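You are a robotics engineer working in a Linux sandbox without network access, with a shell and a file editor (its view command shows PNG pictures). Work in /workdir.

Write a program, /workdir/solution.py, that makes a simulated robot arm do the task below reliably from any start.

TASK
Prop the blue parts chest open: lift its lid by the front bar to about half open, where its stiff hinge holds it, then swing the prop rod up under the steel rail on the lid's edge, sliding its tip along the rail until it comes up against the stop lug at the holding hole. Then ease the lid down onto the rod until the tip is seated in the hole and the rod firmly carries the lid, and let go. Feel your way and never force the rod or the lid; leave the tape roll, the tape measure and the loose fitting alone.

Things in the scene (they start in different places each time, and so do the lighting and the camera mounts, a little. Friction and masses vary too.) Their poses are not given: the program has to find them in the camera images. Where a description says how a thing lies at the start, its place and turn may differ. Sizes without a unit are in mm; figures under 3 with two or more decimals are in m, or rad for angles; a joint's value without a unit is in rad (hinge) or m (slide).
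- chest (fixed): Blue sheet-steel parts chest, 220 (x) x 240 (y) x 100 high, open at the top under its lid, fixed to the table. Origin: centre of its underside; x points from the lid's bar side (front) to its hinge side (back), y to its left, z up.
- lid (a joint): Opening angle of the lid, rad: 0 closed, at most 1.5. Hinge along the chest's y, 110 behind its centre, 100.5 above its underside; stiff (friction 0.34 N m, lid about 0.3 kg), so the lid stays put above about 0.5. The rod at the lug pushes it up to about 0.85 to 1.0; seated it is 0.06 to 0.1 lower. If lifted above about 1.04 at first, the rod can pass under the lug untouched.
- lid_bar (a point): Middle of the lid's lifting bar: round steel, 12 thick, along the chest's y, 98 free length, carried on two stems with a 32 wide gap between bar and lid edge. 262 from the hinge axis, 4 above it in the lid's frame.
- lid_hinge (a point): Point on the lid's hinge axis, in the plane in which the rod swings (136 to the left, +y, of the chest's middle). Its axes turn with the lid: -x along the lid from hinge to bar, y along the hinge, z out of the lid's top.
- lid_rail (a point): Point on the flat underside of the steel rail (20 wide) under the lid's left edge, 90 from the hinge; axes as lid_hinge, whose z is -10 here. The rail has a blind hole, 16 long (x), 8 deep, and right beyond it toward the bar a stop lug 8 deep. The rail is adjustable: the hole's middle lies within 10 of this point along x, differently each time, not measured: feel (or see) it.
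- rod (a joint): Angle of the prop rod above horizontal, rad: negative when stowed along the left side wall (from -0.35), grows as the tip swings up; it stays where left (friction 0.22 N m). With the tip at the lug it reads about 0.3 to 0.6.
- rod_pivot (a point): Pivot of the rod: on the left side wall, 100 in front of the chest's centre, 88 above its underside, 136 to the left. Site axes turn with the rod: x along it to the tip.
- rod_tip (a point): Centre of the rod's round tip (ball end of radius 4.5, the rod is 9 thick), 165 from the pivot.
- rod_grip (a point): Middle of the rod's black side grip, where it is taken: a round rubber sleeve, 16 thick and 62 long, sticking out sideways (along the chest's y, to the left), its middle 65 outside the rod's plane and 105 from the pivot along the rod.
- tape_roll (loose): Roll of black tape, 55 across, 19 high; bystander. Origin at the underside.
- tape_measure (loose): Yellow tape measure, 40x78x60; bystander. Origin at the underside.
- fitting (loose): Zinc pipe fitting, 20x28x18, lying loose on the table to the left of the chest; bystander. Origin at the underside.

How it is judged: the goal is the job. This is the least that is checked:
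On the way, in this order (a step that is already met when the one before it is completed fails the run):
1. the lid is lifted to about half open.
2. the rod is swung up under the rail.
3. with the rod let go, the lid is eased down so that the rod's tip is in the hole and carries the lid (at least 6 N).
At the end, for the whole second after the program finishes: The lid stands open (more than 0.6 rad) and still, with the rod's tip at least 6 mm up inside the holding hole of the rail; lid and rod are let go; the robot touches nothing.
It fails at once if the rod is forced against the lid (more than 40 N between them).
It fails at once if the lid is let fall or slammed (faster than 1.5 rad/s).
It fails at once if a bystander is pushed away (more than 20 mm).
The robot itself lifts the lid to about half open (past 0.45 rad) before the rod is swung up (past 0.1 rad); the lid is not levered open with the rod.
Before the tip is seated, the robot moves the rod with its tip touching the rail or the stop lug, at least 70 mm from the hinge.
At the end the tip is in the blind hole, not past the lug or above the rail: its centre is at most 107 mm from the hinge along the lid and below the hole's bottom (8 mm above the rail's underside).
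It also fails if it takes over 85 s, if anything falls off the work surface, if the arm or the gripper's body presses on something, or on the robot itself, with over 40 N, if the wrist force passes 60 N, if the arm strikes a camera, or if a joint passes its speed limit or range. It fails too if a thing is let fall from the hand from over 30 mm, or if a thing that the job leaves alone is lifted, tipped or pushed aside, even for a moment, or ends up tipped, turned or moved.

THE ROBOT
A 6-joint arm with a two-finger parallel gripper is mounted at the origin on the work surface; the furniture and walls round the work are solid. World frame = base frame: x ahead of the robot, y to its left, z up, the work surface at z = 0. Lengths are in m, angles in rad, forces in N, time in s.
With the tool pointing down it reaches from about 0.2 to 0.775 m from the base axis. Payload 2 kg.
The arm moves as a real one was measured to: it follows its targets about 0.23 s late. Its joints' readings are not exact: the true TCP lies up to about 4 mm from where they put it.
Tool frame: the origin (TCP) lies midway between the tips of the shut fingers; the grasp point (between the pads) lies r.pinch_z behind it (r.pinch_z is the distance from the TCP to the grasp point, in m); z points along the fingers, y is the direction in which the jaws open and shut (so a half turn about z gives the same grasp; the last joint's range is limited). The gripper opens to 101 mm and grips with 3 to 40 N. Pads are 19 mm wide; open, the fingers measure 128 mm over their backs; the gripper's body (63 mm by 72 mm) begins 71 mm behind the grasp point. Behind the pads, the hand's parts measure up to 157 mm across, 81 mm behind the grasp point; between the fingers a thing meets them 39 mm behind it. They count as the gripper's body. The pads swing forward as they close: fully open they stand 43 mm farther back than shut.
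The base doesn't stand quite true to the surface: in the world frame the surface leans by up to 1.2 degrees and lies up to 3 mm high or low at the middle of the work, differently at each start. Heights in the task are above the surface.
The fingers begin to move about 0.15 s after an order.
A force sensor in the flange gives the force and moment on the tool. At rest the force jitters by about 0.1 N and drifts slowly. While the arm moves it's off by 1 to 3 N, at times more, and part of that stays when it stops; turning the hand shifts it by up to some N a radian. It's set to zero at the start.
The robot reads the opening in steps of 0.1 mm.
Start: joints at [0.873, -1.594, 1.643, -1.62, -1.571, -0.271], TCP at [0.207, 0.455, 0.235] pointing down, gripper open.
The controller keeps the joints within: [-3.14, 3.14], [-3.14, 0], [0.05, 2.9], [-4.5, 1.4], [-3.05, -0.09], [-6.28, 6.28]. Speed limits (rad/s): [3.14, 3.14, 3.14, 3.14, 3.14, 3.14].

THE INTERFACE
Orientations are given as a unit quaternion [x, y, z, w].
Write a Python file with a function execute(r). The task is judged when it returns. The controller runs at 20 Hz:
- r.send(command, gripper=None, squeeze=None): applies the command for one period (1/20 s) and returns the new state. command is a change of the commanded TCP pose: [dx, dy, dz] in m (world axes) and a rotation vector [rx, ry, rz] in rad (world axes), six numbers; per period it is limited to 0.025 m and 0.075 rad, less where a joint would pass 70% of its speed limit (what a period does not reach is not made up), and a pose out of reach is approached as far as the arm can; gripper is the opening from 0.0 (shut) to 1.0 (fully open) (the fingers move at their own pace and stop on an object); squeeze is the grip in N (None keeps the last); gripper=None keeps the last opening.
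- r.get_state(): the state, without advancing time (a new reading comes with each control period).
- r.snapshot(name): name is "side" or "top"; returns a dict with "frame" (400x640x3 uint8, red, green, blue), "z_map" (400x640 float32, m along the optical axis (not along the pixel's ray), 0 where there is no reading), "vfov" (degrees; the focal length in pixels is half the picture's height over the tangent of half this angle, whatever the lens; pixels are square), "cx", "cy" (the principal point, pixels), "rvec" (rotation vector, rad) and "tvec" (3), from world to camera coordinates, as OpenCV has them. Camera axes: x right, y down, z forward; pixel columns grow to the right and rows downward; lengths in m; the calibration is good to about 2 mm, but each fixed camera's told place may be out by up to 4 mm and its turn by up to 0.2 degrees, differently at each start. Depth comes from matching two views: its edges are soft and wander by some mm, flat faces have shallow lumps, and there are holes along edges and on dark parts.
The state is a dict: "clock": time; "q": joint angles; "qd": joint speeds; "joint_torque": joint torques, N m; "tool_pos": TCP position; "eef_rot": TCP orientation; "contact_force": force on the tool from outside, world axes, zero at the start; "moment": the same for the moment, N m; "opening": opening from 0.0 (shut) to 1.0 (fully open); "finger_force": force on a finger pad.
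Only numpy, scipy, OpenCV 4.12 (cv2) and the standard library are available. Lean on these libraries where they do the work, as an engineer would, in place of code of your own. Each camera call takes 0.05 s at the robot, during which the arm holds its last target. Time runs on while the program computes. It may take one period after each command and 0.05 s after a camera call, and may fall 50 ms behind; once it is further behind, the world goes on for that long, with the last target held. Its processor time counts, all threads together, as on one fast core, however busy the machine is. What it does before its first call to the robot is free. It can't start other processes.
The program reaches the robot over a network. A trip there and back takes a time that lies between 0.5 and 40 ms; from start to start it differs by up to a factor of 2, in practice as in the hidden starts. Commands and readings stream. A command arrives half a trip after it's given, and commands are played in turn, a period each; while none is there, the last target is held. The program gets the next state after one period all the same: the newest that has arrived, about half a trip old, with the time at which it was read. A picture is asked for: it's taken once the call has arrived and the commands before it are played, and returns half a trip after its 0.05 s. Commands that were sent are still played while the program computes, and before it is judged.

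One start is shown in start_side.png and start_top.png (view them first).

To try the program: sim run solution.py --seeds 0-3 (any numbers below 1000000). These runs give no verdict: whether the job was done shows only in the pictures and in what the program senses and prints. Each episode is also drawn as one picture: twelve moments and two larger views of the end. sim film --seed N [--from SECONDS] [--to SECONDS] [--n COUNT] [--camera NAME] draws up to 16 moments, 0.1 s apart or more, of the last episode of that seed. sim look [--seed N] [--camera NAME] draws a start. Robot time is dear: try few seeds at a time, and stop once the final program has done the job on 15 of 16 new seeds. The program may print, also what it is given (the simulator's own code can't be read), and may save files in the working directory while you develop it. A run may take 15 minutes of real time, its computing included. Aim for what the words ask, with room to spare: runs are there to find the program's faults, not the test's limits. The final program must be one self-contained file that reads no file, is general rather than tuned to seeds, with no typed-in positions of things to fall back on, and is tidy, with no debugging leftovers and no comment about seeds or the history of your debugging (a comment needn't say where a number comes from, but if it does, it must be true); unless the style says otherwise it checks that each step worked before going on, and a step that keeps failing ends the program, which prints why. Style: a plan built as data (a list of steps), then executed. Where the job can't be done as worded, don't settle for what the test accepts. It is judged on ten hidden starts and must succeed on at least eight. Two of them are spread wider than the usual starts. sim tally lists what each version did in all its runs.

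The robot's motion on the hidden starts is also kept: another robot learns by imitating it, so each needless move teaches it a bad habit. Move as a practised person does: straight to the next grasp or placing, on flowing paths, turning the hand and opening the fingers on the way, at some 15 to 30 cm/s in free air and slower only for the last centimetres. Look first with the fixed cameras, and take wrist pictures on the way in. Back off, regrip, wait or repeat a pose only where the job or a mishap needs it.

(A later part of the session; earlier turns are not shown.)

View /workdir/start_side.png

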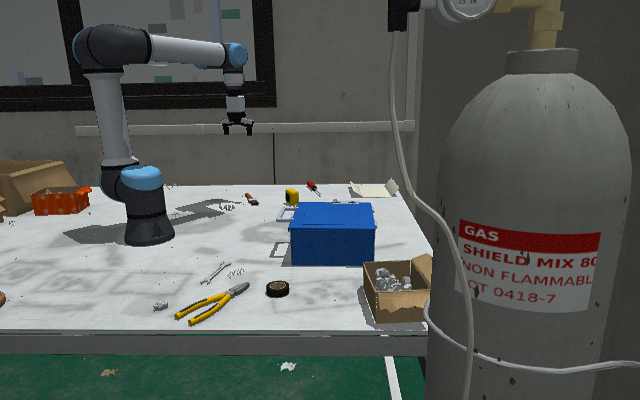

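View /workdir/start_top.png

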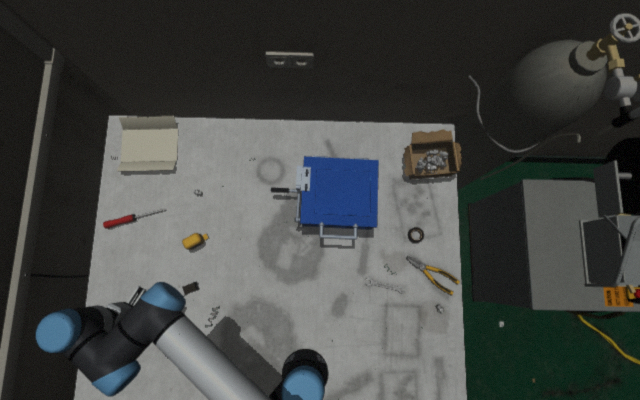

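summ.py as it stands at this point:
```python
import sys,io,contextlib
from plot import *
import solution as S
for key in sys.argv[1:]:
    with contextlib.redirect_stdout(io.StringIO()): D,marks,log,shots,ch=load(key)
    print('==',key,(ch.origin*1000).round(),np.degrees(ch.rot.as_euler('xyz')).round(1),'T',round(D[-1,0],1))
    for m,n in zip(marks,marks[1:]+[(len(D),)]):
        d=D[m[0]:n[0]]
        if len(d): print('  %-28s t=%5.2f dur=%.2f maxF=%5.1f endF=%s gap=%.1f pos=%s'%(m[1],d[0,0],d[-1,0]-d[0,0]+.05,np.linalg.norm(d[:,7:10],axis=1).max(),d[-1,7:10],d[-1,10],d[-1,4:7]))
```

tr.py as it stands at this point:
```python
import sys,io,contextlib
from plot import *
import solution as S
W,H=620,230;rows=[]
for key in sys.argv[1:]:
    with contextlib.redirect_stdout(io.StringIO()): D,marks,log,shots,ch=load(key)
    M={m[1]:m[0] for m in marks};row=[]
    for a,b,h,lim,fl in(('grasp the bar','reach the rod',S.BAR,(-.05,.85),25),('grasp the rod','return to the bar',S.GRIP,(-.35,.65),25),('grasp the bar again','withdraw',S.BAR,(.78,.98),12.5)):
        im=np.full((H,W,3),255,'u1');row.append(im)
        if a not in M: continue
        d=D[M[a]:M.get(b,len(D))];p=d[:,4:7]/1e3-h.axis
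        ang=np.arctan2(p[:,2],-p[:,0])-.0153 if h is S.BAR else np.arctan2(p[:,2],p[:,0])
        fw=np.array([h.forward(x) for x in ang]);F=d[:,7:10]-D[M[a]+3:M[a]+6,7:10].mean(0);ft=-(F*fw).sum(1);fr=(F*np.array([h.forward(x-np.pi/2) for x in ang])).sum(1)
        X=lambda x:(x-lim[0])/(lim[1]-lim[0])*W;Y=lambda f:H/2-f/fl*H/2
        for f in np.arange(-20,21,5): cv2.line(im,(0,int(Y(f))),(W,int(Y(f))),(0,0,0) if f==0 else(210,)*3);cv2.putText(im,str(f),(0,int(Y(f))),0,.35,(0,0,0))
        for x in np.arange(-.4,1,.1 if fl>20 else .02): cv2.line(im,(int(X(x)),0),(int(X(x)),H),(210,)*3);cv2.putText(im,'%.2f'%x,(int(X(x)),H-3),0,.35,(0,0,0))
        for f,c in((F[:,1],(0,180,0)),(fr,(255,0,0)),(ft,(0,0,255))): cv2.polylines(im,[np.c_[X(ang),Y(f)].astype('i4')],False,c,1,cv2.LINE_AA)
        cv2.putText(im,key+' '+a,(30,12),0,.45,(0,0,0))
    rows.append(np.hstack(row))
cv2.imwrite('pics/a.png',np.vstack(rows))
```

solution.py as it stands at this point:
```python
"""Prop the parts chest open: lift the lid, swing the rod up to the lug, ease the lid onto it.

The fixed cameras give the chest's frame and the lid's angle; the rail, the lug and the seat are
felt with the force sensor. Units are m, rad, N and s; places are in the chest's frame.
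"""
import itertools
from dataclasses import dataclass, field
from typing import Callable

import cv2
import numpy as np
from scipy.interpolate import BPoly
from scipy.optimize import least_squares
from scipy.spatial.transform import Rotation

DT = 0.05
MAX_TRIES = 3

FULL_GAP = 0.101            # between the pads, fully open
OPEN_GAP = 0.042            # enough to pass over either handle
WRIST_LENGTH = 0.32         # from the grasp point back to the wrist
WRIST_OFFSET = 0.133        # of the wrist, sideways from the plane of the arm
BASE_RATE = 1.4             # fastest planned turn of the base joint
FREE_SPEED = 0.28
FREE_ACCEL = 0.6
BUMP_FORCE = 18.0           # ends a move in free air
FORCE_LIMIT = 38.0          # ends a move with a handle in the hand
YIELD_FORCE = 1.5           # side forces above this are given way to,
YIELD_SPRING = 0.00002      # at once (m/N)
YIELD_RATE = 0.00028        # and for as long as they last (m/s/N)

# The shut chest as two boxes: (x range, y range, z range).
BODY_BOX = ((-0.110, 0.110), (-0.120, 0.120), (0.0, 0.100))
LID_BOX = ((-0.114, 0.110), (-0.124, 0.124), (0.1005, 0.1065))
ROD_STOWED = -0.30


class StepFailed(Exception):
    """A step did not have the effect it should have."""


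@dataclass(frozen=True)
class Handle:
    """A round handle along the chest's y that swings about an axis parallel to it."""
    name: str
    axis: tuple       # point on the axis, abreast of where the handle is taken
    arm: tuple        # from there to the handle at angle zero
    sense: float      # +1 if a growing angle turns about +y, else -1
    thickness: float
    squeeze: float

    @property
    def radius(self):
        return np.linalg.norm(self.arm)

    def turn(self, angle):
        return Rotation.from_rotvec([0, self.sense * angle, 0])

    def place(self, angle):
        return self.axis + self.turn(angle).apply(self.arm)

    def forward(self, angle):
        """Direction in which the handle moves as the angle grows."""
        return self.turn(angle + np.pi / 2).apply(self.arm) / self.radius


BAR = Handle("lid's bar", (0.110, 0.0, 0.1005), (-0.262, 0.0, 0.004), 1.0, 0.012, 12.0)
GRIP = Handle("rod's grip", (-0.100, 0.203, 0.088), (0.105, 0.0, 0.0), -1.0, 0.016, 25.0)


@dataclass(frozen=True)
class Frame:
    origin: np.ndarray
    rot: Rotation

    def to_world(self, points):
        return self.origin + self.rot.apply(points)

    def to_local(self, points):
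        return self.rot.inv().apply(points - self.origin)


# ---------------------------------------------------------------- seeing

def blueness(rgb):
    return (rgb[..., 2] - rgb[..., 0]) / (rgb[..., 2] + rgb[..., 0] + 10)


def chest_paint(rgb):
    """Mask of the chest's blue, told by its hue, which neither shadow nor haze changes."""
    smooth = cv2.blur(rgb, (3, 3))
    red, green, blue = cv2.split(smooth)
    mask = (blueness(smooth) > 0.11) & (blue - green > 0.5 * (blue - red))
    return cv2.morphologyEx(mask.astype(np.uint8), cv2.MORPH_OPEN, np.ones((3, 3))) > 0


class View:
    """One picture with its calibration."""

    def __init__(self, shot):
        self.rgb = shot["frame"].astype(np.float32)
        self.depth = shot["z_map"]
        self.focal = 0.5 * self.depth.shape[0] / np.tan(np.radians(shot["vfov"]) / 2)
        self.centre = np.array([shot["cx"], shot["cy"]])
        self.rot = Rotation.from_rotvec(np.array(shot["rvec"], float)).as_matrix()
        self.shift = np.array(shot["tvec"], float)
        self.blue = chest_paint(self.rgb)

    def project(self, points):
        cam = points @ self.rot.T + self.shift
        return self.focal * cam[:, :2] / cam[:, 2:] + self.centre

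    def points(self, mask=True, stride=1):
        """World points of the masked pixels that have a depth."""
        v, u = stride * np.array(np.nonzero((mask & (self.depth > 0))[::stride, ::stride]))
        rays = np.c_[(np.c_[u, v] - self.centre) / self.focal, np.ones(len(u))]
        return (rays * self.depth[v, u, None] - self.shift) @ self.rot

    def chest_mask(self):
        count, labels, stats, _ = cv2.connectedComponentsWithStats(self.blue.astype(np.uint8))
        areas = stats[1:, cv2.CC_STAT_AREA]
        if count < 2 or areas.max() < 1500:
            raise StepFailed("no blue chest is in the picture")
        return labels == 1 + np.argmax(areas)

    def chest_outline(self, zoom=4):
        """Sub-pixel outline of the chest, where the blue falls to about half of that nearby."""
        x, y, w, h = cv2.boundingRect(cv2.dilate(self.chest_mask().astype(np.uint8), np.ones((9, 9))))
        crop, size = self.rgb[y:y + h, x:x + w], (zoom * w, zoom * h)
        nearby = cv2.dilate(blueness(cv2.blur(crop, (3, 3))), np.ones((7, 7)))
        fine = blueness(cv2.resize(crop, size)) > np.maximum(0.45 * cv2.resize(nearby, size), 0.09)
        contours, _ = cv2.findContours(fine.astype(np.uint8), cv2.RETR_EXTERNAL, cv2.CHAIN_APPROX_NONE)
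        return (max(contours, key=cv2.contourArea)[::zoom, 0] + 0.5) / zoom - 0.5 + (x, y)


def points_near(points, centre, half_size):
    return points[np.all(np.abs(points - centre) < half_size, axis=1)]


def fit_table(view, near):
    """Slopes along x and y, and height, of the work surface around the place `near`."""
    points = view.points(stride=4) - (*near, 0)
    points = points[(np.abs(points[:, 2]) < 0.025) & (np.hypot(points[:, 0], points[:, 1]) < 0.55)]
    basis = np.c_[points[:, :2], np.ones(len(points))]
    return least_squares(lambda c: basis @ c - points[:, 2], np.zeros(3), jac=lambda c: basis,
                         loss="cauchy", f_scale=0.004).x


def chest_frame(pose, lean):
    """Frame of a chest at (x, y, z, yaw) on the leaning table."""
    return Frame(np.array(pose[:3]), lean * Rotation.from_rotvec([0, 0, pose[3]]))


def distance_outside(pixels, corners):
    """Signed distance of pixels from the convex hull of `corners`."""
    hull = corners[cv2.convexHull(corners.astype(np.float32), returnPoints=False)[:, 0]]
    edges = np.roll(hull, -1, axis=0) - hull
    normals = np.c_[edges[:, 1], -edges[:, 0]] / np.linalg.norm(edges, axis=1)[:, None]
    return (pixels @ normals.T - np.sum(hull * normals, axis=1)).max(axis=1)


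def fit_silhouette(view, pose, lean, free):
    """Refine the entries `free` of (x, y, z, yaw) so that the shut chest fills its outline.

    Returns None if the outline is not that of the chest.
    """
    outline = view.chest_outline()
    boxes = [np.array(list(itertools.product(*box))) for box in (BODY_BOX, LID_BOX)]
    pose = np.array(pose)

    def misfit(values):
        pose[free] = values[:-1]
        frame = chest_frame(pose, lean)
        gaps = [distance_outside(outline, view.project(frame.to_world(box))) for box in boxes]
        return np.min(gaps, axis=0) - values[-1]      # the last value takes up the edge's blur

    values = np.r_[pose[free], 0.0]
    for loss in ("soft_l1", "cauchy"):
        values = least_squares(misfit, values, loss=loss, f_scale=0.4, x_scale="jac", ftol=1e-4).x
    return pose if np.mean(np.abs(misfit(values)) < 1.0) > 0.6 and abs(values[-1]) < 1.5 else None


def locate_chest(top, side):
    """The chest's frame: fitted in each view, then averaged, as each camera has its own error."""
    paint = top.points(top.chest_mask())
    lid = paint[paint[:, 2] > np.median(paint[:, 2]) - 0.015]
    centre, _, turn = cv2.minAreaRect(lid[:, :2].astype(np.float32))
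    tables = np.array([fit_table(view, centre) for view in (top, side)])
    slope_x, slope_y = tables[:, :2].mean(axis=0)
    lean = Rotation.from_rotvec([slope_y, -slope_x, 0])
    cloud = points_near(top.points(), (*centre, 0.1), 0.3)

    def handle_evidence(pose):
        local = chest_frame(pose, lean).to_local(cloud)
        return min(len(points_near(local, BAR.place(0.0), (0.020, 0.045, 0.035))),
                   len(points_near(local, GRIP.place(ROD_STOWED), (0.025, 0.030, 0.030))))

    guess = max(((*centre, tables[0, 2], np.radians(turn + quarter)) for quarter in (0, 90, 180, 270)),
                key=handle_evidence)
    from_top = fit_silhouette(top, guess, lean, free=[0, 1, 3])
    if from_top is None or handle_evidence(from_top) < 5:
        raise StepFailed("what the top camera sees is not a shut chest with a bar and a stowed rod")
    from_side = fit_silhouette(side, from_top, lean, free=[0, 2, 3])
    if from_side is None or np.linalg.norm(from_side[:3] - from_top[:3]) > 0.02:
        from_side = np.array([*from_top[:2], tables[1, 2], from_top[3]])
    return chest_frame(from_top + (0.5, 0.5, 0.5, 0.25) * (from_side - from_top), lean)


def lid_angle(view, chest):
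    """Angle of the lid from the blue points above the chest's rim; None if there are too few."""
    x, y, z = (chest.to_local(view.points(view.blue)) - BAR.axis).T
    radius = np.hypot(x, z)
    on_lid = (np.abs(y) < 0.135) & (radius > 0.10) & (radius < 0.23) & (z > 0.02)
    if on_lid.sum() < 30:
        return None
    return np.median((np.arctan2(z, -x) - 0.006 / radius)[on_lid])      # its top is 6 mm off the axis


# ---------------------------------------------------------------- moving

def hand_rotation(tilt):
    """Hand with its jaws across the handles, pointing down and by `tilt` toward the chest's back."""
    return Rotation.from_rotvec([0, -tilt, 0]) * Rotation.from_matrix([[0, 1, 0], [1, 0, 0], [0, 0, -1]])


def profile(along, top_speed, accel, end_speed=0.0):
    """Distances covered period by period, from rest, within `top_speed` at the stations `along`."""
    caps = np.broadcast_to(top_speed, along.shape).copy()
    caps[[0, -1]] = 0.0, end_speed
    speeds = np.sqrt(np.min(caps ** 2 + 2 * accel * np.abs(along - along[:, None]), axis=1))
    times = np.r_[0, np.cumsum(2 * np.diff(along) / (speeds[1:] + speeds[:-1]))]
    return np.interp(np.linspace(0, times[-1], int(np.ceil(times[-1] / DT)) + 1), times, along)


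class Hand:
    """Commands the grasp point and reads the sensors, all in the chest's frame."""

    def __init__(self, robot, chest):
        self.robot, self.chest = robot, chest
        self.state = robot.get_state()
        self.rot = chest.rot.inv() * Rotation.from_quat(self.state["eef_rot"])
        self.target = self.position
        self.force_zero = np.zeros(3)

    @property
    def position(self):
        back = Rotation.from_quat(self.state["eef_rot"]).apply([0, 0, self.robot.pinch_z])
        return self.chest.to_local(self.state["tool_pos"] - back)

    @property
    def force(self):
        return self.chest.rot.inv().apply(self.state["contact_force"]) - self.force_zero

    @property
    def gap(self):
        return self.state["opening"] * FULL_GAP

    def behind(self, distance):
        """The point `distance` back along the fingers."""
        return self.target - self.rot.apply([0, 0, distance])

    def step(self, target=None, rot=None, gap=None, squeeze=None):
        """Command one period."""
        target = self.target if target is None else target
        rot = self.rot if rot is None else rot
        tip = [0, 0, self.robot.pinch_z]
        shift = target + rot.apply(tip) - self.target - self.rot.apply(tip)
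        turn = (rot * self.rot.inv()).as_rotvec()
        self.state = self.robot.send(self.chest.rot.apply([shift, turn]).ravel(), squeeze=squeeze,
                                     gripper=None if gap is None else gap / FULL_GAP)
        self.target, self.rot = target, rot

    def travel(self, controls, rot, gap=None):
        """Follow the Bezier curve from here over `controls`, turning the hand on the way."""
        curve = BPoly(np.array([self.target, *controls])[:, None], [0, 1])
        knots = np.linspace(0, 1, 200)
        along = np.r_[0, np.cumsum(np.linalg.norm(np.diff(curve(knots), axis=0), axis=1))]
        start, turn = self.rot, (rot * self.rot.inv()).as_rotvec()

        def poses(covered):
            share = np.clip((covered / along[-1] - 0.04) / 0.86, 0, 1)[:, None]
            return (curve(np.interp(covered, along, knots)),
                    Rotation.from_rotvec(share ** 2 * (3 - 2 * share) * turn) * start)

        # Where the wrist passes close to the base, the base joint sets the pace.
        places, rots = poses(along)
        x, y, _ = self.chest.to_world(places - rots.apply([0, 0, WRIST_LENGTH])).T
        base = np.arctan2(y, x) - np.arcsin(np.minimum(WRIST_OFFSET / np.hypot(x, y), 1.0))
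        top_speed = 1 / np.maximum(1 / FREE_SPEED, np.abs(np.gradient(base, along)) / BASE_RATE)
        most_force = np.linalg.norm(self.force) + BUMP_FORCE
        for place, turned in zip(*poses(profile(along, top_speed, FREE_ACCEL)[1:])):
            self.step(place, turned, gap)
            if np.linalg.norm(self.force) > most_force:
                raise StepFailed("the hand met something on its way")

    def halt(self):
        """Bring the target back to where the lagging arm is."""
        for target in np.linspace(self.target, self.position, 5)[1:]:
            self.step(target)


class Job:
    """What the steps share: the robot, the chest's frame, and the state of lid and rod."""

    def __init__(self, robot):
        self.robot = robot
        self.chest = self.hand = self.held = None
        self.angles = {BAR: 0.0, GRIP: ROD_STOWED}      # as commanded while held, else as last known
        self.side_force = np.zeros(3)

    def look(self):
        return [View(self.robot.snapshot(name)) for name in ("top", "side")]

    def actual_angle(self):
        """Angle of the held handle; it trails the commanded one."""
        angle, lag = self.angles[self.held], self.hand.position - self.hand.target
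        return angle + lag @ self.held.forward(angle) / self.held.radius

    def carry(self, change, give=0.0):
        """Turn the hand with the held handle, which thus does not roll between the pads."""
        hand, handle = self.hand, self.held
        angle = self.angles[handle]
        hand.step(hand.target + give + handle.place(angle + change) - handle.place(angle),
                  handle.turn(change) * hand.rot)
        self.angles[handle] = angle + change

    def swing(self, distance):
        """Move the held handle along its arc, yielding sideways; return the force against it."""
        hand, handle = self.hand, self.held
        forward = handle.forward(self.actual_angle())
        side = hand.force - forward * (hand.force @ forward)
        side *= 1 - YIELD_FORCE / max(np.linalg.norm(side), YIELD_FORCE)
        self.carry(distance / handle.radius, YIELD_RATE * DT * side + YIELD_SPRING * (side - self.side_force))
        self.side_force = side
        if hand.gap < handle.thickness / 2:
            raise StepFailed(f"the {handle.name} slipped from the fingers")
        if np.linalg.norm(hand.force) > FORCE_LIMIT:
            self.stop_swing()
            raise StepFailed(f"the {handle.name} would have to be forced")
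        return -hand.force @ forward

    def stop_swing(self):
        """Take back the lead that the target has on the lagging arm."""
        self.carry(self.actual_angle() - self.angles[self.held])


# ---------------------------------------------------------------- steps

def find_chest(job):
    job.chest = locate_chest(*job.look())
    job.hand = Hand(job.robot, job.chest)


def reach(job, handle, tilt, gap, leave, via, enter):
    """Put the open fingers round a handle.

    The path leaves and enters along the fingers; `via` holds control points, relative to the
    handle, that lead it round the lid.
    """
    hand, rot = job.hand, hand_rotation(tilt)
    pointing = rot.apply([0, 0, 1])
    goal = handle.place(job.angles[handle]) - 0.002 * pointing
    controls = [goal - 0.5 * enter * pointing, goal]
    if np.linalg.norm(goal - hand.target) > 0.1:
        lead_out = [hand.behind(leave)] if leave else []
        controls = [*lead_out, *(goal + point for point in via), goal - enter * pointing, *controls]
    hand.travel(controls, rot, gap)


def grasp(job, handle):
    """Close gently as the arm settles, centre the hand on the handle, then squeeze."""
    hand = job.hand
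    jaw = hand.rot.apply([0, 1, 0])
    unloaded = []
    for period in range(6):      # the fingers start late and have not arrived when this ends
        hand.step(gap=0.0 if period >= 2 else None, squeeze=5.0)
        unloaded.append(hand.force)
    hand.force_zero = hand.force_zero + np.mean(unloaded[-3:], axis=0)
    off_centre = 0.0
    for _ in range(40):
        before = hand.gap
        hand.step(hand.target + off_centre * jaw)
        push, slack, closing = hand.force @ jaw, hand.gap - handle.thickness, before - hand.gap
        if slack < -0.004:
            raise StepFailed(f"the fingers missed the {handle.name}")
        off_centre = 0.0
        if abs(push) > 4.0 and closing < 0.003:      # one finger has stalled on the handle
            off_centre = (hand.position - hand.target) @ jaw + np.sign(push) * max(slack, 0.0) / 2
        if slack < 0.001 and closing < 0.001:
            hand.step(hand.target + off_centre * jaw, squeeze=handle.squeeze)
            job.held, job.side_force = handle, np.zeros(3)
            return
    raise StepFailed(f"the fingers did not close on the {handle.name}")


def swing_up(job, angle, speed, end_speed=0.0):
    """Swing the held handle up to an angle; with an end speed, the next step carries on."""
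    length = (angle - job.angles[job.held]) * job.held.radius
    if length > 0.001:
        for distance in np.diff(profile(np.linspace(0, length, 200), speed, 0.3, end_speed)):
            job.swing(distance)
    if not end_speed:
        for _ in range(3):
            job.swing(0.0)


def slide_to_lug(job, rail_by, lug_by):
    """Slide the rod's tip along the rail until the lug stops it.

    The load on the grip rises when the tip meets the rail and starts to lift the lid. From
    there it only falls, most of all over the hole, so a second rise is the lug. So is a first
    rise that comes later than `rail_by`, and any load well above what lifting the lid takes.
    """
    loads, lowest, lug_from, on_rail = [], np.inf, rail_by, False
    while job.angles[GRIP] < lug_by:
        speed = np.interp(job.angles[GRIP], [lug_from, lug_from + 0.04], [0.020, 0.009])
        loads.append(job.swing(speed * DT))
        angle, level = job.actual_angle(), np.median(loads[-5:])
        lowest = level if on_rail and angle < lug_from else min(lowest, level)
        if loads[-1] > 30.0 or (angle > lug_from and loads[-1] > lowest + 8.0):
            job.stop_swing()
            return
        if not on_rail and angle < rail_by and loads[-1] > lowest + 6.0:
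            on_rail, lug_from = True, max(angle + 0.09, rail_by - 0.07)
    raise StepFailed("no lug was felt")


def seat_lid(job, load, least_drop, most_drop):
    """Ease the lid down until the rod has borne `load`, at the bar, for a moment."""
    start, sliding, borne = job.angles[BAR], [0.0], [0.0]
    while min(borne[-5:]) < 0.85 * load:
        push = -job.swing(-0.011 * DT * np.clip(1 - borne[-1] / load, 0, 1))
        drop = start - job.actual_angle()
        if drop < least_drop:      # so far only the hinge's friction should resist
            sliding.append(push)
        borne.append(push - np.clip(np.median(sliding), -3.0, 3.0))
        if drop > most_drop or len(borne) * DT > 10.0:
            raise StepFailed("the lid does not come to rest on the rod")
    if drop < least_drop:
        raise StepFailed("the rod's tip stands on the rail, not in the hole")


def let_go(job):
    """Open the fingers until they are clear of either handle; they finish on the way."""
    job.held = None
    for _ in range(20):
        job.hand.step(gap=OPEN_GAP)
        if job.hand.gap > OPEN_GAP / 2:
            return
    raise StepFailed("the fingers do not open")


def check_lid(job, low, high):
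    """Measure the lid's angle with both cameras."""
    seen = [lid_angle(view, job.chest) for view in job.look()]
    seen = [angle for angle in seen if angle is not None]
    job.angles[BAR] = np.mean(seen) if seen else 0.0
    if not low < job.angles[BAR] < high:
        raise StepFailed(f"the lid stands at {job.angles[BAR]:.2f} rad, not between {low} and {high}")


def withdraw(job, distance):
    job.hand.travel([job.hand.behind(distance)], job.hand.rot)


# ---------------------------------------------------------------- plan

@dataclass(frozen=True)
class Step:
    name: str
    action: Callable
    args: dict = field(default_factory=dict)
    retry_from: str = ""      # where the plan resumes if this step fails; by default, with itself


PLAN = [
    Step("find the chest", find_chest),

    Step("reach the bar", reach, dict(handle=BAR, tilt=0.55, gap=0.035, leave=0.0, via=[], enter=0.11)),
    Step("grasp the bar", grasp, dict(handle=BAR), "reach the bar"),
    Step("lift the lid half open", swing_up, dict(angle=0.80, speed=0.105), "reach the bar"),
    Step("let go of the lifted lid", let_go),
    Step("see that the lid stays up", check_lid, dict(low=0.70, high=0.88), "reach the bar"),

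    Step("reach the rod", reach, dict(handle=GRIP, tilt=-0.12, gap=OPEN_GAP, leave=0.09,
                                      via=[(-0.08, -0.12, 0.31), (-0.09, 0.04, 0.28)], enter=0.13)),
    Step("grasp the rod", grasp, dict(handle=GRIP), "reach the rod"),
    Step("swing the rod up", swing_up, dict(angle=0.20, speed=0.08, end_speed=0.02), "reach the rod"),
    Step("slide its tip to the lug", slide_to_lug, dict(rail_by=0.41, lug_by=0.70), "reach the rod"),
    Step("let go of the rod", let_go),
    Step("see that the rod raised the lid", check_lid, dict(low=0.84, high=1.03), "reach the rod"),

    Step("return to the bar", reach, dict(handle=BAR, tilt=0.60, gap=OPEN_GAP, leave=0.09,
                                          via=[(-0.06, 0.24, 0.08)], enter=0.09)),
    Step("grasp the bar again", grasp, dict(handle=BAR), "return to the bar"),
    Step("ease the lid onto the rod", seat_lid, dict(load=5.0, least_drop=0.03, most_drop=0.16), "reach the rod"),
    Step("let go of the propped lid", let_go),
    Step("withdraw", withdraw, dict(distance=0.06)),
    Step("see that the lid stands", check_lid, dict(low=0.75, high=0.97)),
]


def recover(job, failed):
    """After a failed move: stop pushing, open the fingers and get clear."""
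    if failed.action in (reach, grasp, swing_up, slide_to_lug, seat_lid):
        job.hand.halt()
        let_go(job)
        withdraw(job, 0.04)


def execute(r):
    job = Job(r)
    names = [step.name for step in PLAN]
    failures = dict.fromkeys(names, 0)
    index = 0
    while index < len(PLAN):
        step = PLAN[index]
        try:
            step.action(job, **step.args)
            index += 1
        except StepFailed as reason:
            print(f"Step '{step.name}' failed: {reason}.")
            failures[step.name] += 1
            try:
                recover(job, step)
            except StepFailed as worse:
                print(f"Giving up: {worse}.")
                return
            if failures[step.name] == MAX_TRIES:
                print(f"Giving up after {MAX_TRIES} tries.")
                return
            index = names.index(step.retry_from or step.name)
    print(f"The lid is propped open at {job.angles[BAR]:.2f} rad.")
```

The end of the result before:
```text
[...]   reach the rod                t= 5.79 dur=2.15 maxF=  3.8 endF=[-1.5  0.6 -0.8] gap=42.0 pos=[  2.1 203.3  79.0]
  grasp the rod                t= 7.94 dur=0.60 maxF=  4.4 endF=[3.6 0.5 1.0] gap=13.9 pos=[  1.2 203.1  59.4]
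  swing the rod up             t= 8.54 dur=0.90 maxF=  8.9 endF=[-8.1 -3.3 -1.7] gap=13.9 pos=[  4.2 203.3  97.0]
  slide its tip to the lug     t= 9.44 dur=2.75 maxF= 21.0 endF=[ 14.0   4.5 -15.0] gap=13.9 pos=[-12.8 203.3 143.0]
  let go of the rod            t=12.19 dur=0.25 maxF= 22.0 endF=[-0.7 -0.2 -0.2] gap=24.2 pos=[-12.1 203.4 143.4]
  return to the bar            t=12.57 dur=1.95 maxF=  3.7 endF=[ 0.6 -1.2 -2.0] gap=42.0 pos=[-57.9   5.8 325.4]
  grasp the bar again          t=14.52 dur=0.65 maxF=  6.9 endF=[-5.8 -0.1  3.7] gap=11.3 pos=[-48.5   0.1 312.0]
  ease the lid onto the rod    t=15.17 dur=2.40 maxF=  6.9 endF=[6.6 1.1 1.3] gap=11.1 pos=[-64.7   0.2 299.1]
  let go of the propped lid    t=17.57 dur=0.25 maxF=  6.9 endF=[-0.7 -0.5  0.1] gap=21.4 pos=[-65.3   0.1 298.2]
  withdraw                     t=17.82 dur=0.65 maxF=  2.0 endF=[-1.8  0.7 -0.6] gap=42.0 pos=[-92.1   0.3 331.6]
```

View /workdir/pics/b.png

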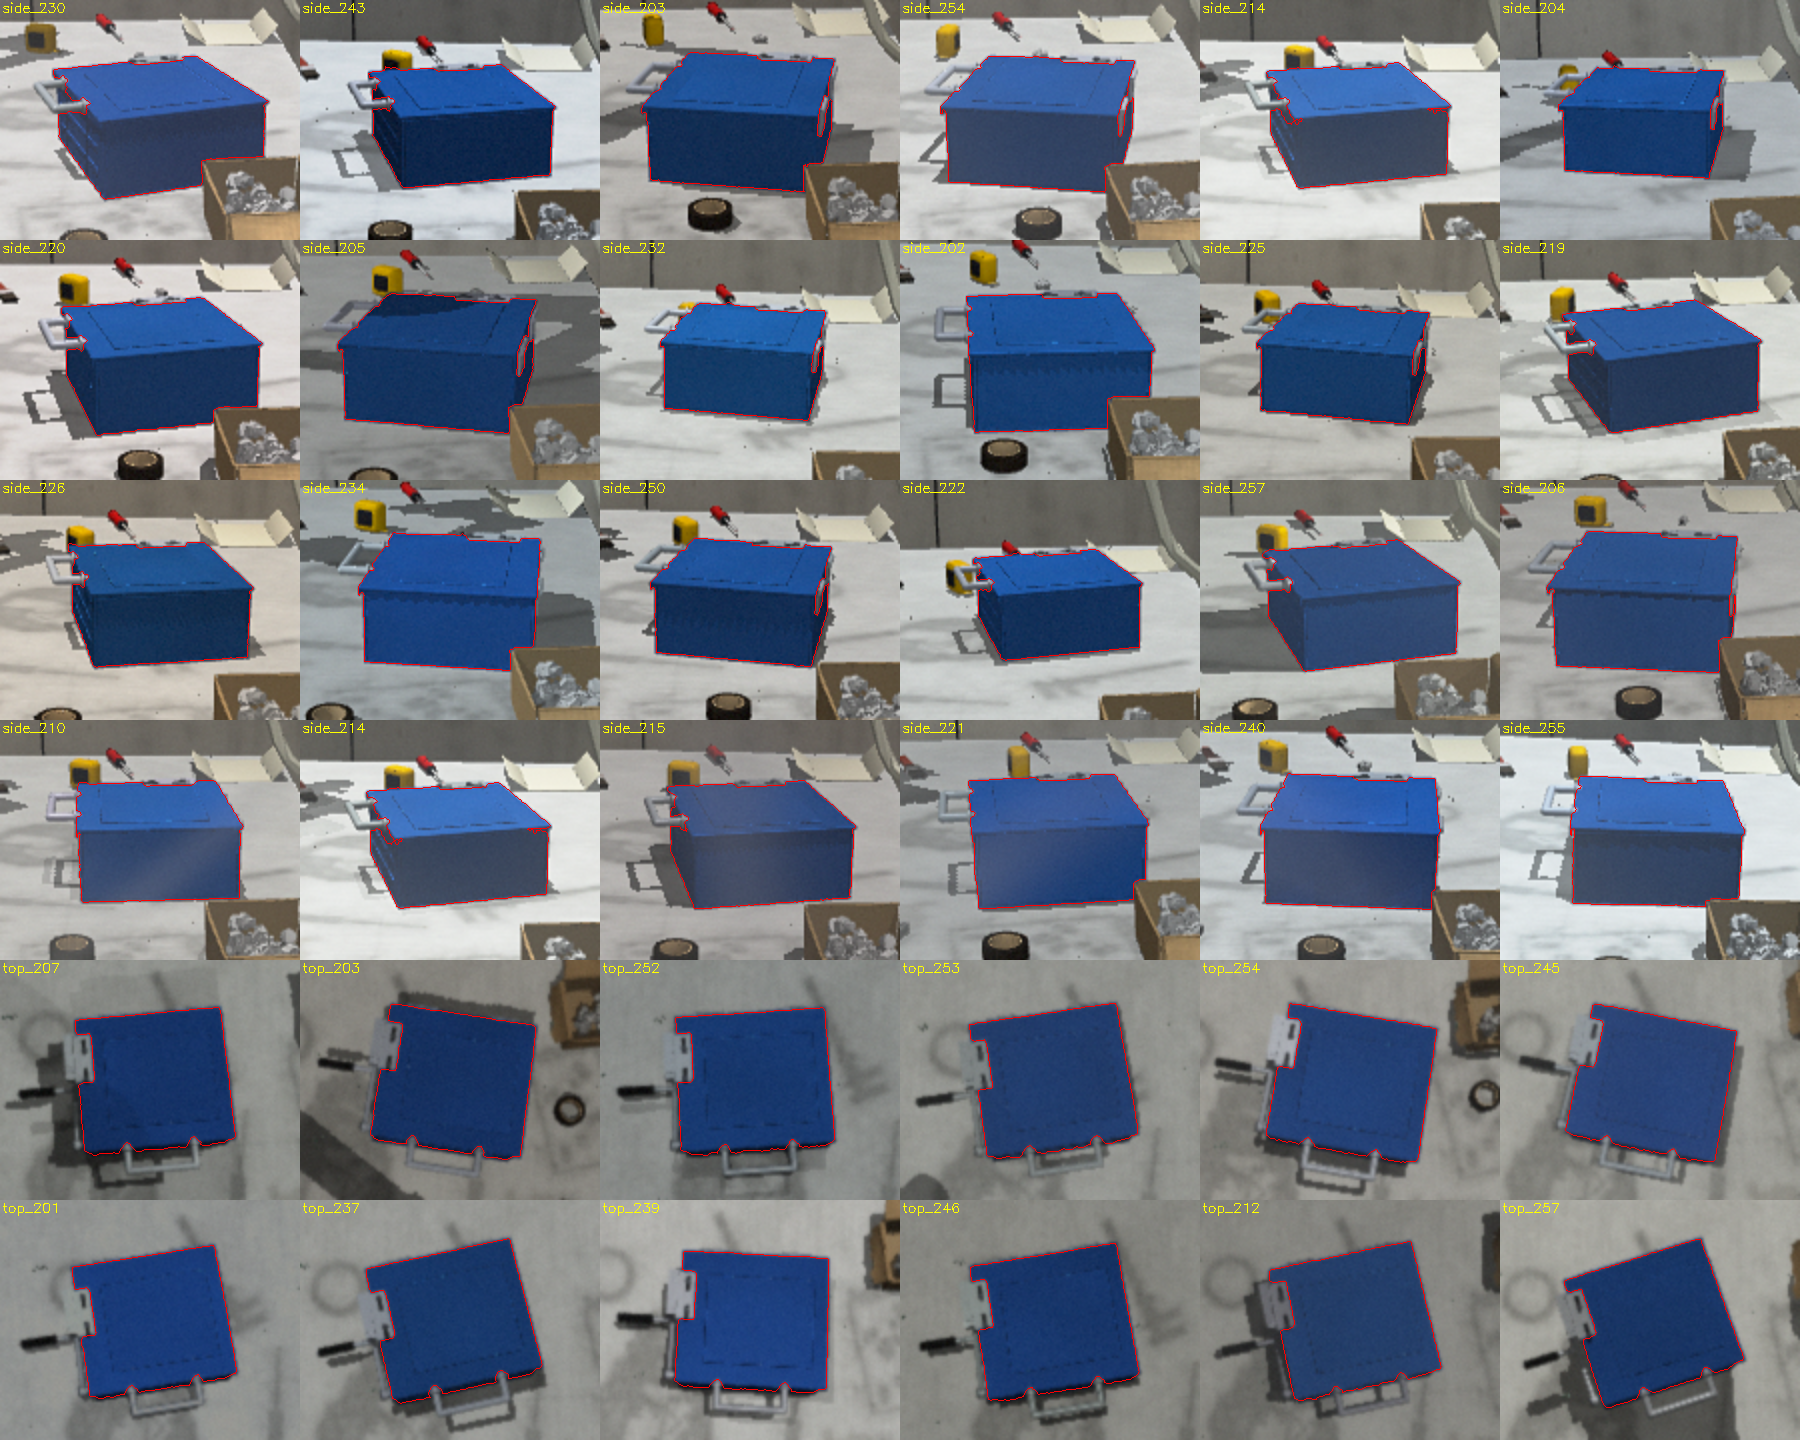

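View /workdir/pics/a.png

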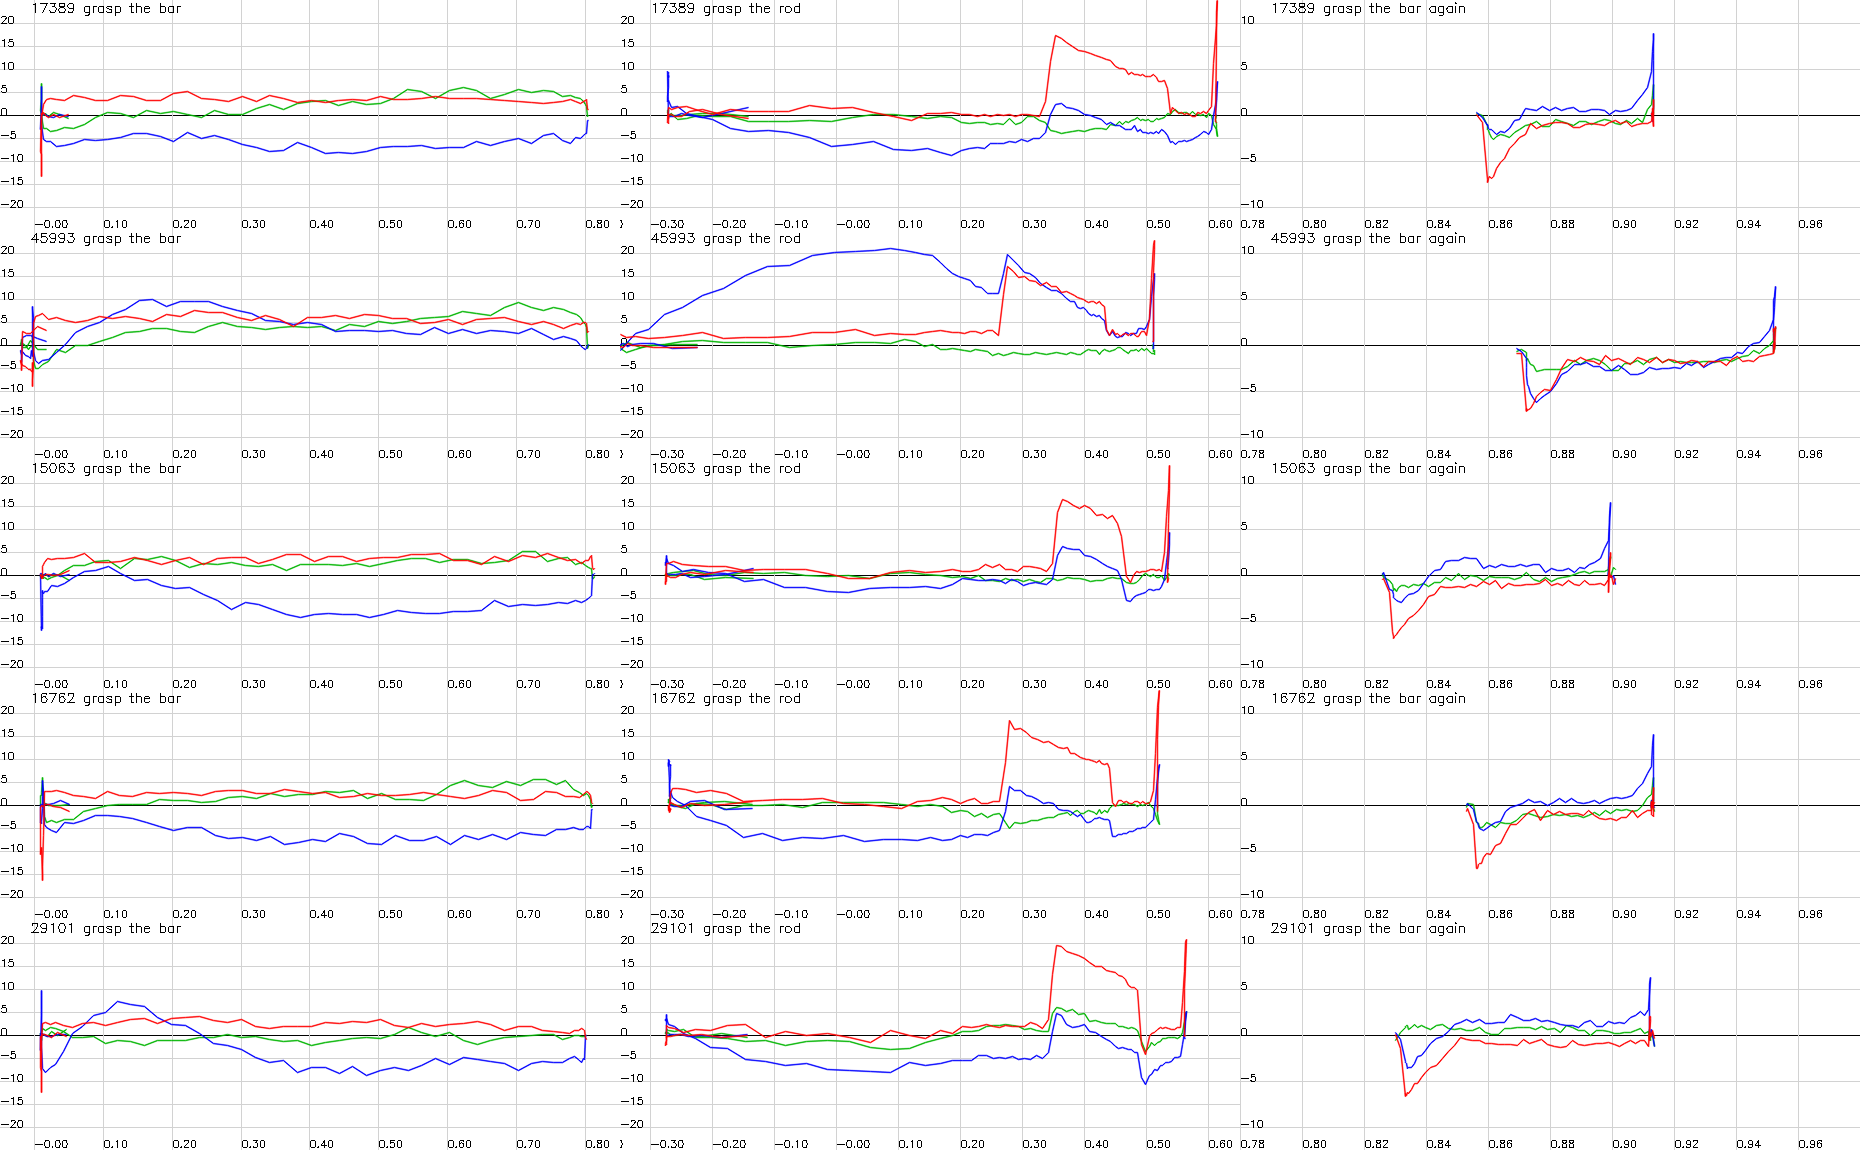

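```bash
cd /workdir; python3 - <<'E'
s=open('solution.py').read()
def rep(a,b):
    global s
    assert s.count(a)==1,a
    s=s.replace(a,b)
rep("WRIST_LENGTH = 0.32 ","PAD_SHIFT = 0.002           # handles are held this far ahead of the pads' middle, to clear the lid\nWRIST_LENGTH = 0.32 ")
rep('''        self.state = robot.get_state()
''','''        self.tip = np.array([0, 0, robot.pinch_z - PAD_SHIFT])      # from the grasp point to the TCP
        self.state = robot.get_state()
''')
rep("apply([0, 0, self.robot.pinch_z])","apply(self.tip)")
rep('''        tip = [0, 0, self.robot.pinch_z]
        shift = target + rot.apply(tip) - self.target - self.rot.apply(tip)
''','''        shift = target + rot.apply(self.tip) - self.target - self.rot.apply(self.tip)
''')
rep(" - 0.002 * pointing","")
a=s.index("    loads, lowest, lug_from, on_rail");b=s.index('    raise StepFailed("no lug was felt")')
s=s[:a]+'''    speed, creep = 0.018, 0.006
    loads, lowest, lug_from = [], np.inf, rail_by
    free_load = None      # the load before the tip met the rail, once it has
    while job.angles[GRIP] < lug_by:
        loads.append(job.swing(speed * DT))
        angle, load, level = job.actual_angle(), loads[-1], np.median(loads[-5:])
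        lowest = level if free_load is not None and angle < lug_from else min(lowest, level)
        if load > 30.0 or (angle > lug_from and load > lowest + 8.0):
            job.stop_swing()
            return
        if free_load is not None:
            if load < free_load + 4.5:      # over the hole: the lug is just ahead
                speed = creep
        elif angle < rail_by and load > lowest + 6.0:
            free_load, lug_from = lowest, angle + 0.09
        elif angle > rail_by - 0.03:
            speed = creep
'''+s[b:]
a=s.index("def check_lid");b=s.index("def withdraw")
s=s[:a]+'''def check_lid(job, low, high, calibrate=False):
    """Measure the lid's angle with both cameras.

    With `calibrate`, the hand has just put the lid at a known angle, which shows their bias.
    """
    seen = [lid_angle(view, job.chest) for view in job.look()]
    seen = [angle for angle in seen if angle is not None]
    angle = np.mean(seen) if seen else 0.0
    if calibrate and abs(angle - job.angles[BAR]) < 0.035:
        job.lid_bias = angle - job.angles[BAR]
    job.angles[BAR] = angle - job.lid_bias
    if not low < job.angles[BAR] < high:
        raise StepFailed(f"the lid stands at {job.angles[BAR]:.2f} rad, not between {low} and {high}")


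'''+s[b:]
rep("        self.side_force = np.zeros(3)\n","        self.lid_bias = 0.0                             # of the lid's angle as the cameras see it\n        self.side_force = np.zeros(3)\n")
rep("dict(low=0.70, high=0.88)","dict(low=0.70, high=0.88, calibrate=True)")
open('solution.py','w').write(s)
E
cat > fault.py <<'E'

_slide = slide_to_lug; _find = find_chest; _n = [0]
def slide_to_lug(job, **k):
    _n[0] += 1
    if _n[0] > 1: return _slide(job, **k)
    loads = []
    while len(loads) < 4 or max(loads) < loads[2] + 7: loads.append(job.swing(0.0009))
    for i in range(8): job.swing(0.0009)      # stop on the flat rail, short of the hole
    for i in range(4): job.swing(0.0)
def find_chest(job):
    _find(job); job.angles[BAR] = 0.10        # first grasp closes above the bar
_grasp = grasp
def grasp(job, handle):
    try: _grasp(job, handle)
    except StepFailed:
        job.angles[BAR] = 0.0; raise
PLAN[:] = [Step(p.name, {_slide: slide_to_lug, _find: find_chest, _grasp: grasp}.get(p.action, p.action), p.args, p.retry_from) for p in PLAN]
E
cat solution.py wrap.py > dev.py; cat solution.py fault.py wrap.py > devf.py; sim run dev.py --seeds 106,215 | tee out.txt; sim run devf.py --seeds 230 | tee -a out.txt; K=$(grep ' key ' out.txt | awk '{print $2}'); python3 summ.py $K; python3 tr.py $K
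```

View /workdir/pics/a.png

```text
seed 106: ran (20.85 s, 0.05 s of it while the program computed)
  peaks (forces smoothed over 0.04 s; joint_speed as a share of its limit): {'wrist_N': 20.65, 'joint_speed': 0.48}
  printed:
    see that the lid stays up lid 0.800 rod -0.300
    slide its tip to the lug lid 0.800 rod 0.578
    see that the rod raised the lid lid 0.931 rod 0.578
    ease the lid onto the rod lid 0.868 rod 0.578
    see that the lid stands lid 0.870 rod 0.578
    The lid is propped open at 0.87 rad.
    key 45993
seed 215: ran (20.97 s)
  peaks (forces smoothed over 0.04 s; joint_speed as a share of its limit): {'wrist_N': 20.59, 'joint_speed': 0.54}
  printed:
    see that the lid stays up lid 0.800 rod -0.300
    slide its tip to the lug lid 0.800 rod 0.573
    see that the rod raised the lid lid 0.928 rod 0.573
    ease the lid onto the rod lid 0.843 rod 0.573
    see that the lid stands lid 0.865 rod 0.573
    The lid is propped open at 0.87 rad.
    key 34892
seed 106 drawn, picture: /workdir/pics/film_15_106.png
seed 215 drawn, picture: /workdir/pics/film_15_215.png
2 run
seed 230: ran (21.74 s)
  peaks (forces smoothed over 0.04 s; joint_speed as a share of its limit): {'wrist_N': 18.45, 'joint_speed': 0.56}
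  printed:
    Step 'grasp the bar' failed: the fingers missed the lid's bar.
    see that the lid stays up lid 0.763 rod -0.300
    slide its tip to the lug lid 0.763 rod 0.354
    see that the rod raised the lid lid 0.857 rod 0.354
    ease the lid onto the rod lid 0.784 rod 0.354
    see that the lid stands lid 0.772 rod 0.354
    The lid is propped open at 0.77 rad.
    key 12560
seed 230 drawn, picture: /workdir/pics/film_16_230.png
1 run
== 45993 [ 547.0 -180.0   -6.0] [ 0.6 -0.7 -0.2] T 19.4
  reach the bar                t= 0.23 dur=3.25 maxF=  2.9 endF=[-1.2 -1.3 -1.4] gap=35.0 pos=[-163.3    3.5  122.3]
  grasp the bar                t= 3.48 dur=0.80 maxF= 12.4 endF=[-5.1  2.5 11.0] gap=11.3 pos=[-150.3   -0.3  108.4]
  lift the lid half open       t= 4.28 dur=2.50 maxF= 15.4 endF=[-1.8  2.3 -2.6] gap=11.3 pos=[-69.1   0.9 292.5]
  let go of the lifted lid     t= 6.78 dur=0.25 maxF=  3.5 endF=[-0.7 -0.6  0.2] gap=21.6 pos=[-67.0   0.7 294.7]
  reach the rod                t= 7.15 dur=2.15 maxF=  3.7 endF=[-1.2 -0.1  0.4] gap=42.0 pos=[  2.0 203.0  78.9]
  grasp the rod                t= 9.30 dur=0.60 maxF=  4.1 endF=[3.3 0.0 0.9] gap=14.3 pos=[  1.1 203.0  59.3]
  swing the rod up             t= 9.90 dur=0.90 maxF=  9.3 endF=[ 8.9 -1.0 -2.4] gap=14.3 pos=[  5.9 202.8  98.6]
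  slide its tip to the lug     t=10.80 dur=2.90 maxF= 20.4 endF=[ 16.0  -1.7 -11.1] gap=14.3 pos=[ -9.5 202.5 147.8]
  let go of the rod            t=13.70 dur=0.25 maxF= 21.5 endF=[-1.2 -0.1 -0.8] gap=24.6 pos=[ -9.5 202.6 147.8]
  return to the bar            t=14.07 dur=1.95 maxF=  3.4 endF=[-0.9 -0.6 -0.9] gap=42.0 pos=[-54.2   5.4 328.5]
  grasp the bar again          t=16.02 dur=0.65 maxF=  9.1 endF=[-7.2  2.0  5.2] gap=11.3 pos=[-44.5   0.0 315.0]
  ease the lid onto the rod    t=16.68 dur=1.90 maxF=  9.4 endF=[ 6.4 -2.3  0.5] gap=11.3 pos=[-56.9  -0.0 305.7]
  let go of the propped lid    t=18.57 dur=0.25 maxF=  6.7 endF=[-0.9  0.3 -0.6] gap=21.6 pos=[-57.5  -0.0 304.8]
  withdraw                     t=18.82 dur=0.65 maxF=  2.5 endF=[-1.3 -0.2 -0.2] gap=42.0 pos=[-83.8  -0.6 338.7]
== 34892 [593.0 -77.0   3.0] [-0.1  1.0 14.5] T 19.5
  reach the bar                t= 0.17 dur=2.90 maxF=  4.3 endF=[-2.0 -0.2  0.0] gap=35.0 pos=[-163.2    4.6  123.3]
  grasp the bar                t= 3.07 dur=0.60 maxF= 17.6 endF=[-12.1   5.6  11.5] gap=11.3 pos=[-153.1   -0.0  106.6]
  lift the lid half open       t= 3.67 dur=2.50 maxF= 18.7 endF=[ 0.6  2.7 -4.6] gap=11.1 pos=[-69.9   1.4 289.4]
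  let go of the lifted lid     t= 6.17 dur=0.30 maxF=  5.1 endF=[-1.9 -0.5 -0.0] gap=26.8 pos=[-67.8   1.2 292.0]
  reach the rod                t= 6.60 dur=2.15 maxF=  4.2 endF=[-1.8  0.2 -0.0] gap=42.0 pos=[  2.1 202.9  80.0]
  grasp the rod                t= 8.75 dur=0.70 maxF=  8.8 endF=[ 7.0  0.7 -0.3] gap=13.9 pos=[  2.3 203.1  59.3]
  swing the rod up             t= 9.45 dur=0.90 maxF=  9.0 endF=[-7.9  0.4 -1.7] gap=13.7 pos=[  5.3 202.8  96.7]
  slide its tip to the lug     t=10.35 dur=2.80 maxF= 20.4 endF=[ 13.2  -1.8 -14.4] gap=13.7 pos=[-13.5 202.5 145.5]
  let go of the rod            t=13.15 dur=0.25 maxF= 22.2 endF=[-1.1 -0.4 -1.2] gap=23.1 pos=[-13.0 202.4 145.8]
  return to the bar            t=13.53 dur=1.95 maxF=  4.5 endF=[-0.2  0.4  0.3] gap=42.0 pos=[-55.3   5.8 328.9]
  grasp the bar again          t=15.47 dur=0.65 maxF=  7.8 endF=[-6.9  1.6  3.2] gap=11.3 pos=[-45.1   0.0 314.6]
  ease the lid onto the rod    t=16.12 dur=2.50 maxF=  8.2 endF=[ 5.5 -2.5  1.6] gap=11.1 pos=[-62.1  -0.1 301.5]
  let go of the propped lid    t=18.62 dur=0.30 maxF=  6.0 endF=[-1.5 -0.2 -0.8] gap=26.8 pos=[-62.7  -0.0 300.6]
  withdraw                     t=18.93 dur=0.65 maxF=  3.1 endF=[-2.0 -1.0 -2.1] gap=42.0 pos=[-89.2  -0.6 333.2]
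== 12560 [ 600.0 -162.0   -0.0] [-0.0 -1.0 19.7] T 20.3
  reach the bar                t= 0.17 dur=3.25 maxF=  4.0 endF=[-1.6  0.4 -0.2] gap=35.0 pos=[-160.7    5.1  148.5]
  grasp the bar                t= 3.42 dur=1.60 maxF=  2.0 endF=[-0.5 -0.1  0.0] gap=42.0 pos=[-164.8   -0.2  154.3]
  reach the bar                t= 5.02 dur=0.70 maxF=  1.9 endF=[-1.1  0.3 -1.0] gap=35.0 pos=[-160.7   -0.4  120.8]
  grasp the bar                t= 5.72 dur=0.55 maxF= 13.2 endF=[-6.9  5.1 10.0] gap=11.3 pos=[-153.1   -0.1  106.6]
  lift the lid half open       t= 6.27 dur=2.50 maxF= 14.5 endF=[ 1.0  2.2 -4.6] gap=11.1 pos=[-70.1   1.2 289.6]
  let go of the lifted lid     t= 8.77 dur=0.25 maxF=  5.3 endF=[-0.8  0.2  0.1] gap=21.4 pos=[-68.2   1.0 292.0]
  reach the rod                t= 9.14 dur=2.15 maxF=  4.1 endF=[-1.2  0.9  1.4] gap=42.0 pos=[  2.0 202.8  78.9]
  grasp the rod                t=11.29 dur=0.85 maxF=  8.5 endF=[ 5.0  0.8 -0.2] gap=14.4 pos=[  4.2 203.1  58.9]
  swing the rod up             t=12.14 dur=0.90 maxF=  4.0 endF=[-2.1 -0.8 -1.8] gap=14.4 pos=[  7.2 202.8  97.4]
  slide its tip to the lug     t=13.04 dur=1.10 maxF= 20.5 endF=[-5.4  0.5 -3.0] gap=14.4 pos=[  0.9 202.5 123.7]
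  let go of the rod            t=14.14 dur=0.25 maxF=  8.9 endF=[-1.1  0.2  0.0] gap=24.8 pos=[  1.1 202.4 125.5]
  return to the bar            t=14.52 dur=1.95 maxF=  3.5 endF=[-0.8  1.2  0.4] gap=42.0 pos=[-69.9   5.8 317.1]
  grasp the bar again          t=16.47 dur=0.65 maxF=  9.6 endF=[-7.1  3.5  5.4] gap=11.3 pos=[-59.9   0.0 303.1]
  ease the lid onto the rod    t=17.12 dur=2.35 maxF= 10.2 endF=[ 4.3 -1.4  3.3] gap=11.1 pos=[-73.7  -0.0 291.0]
  let go of the propped lid    t=19.47 dur=0.25 maxF=  5.5 endF=[-1.0  0.4  0.6] gap=21.6 pos=[-74.3   0.1 290.3]
  withdraw                     t=19.72 dur=0.65 maxF=  2.5 endF=[-1.5  0.7 -0.1] gap=42.0 pos=[-101.1   -0.4  323.8]
```

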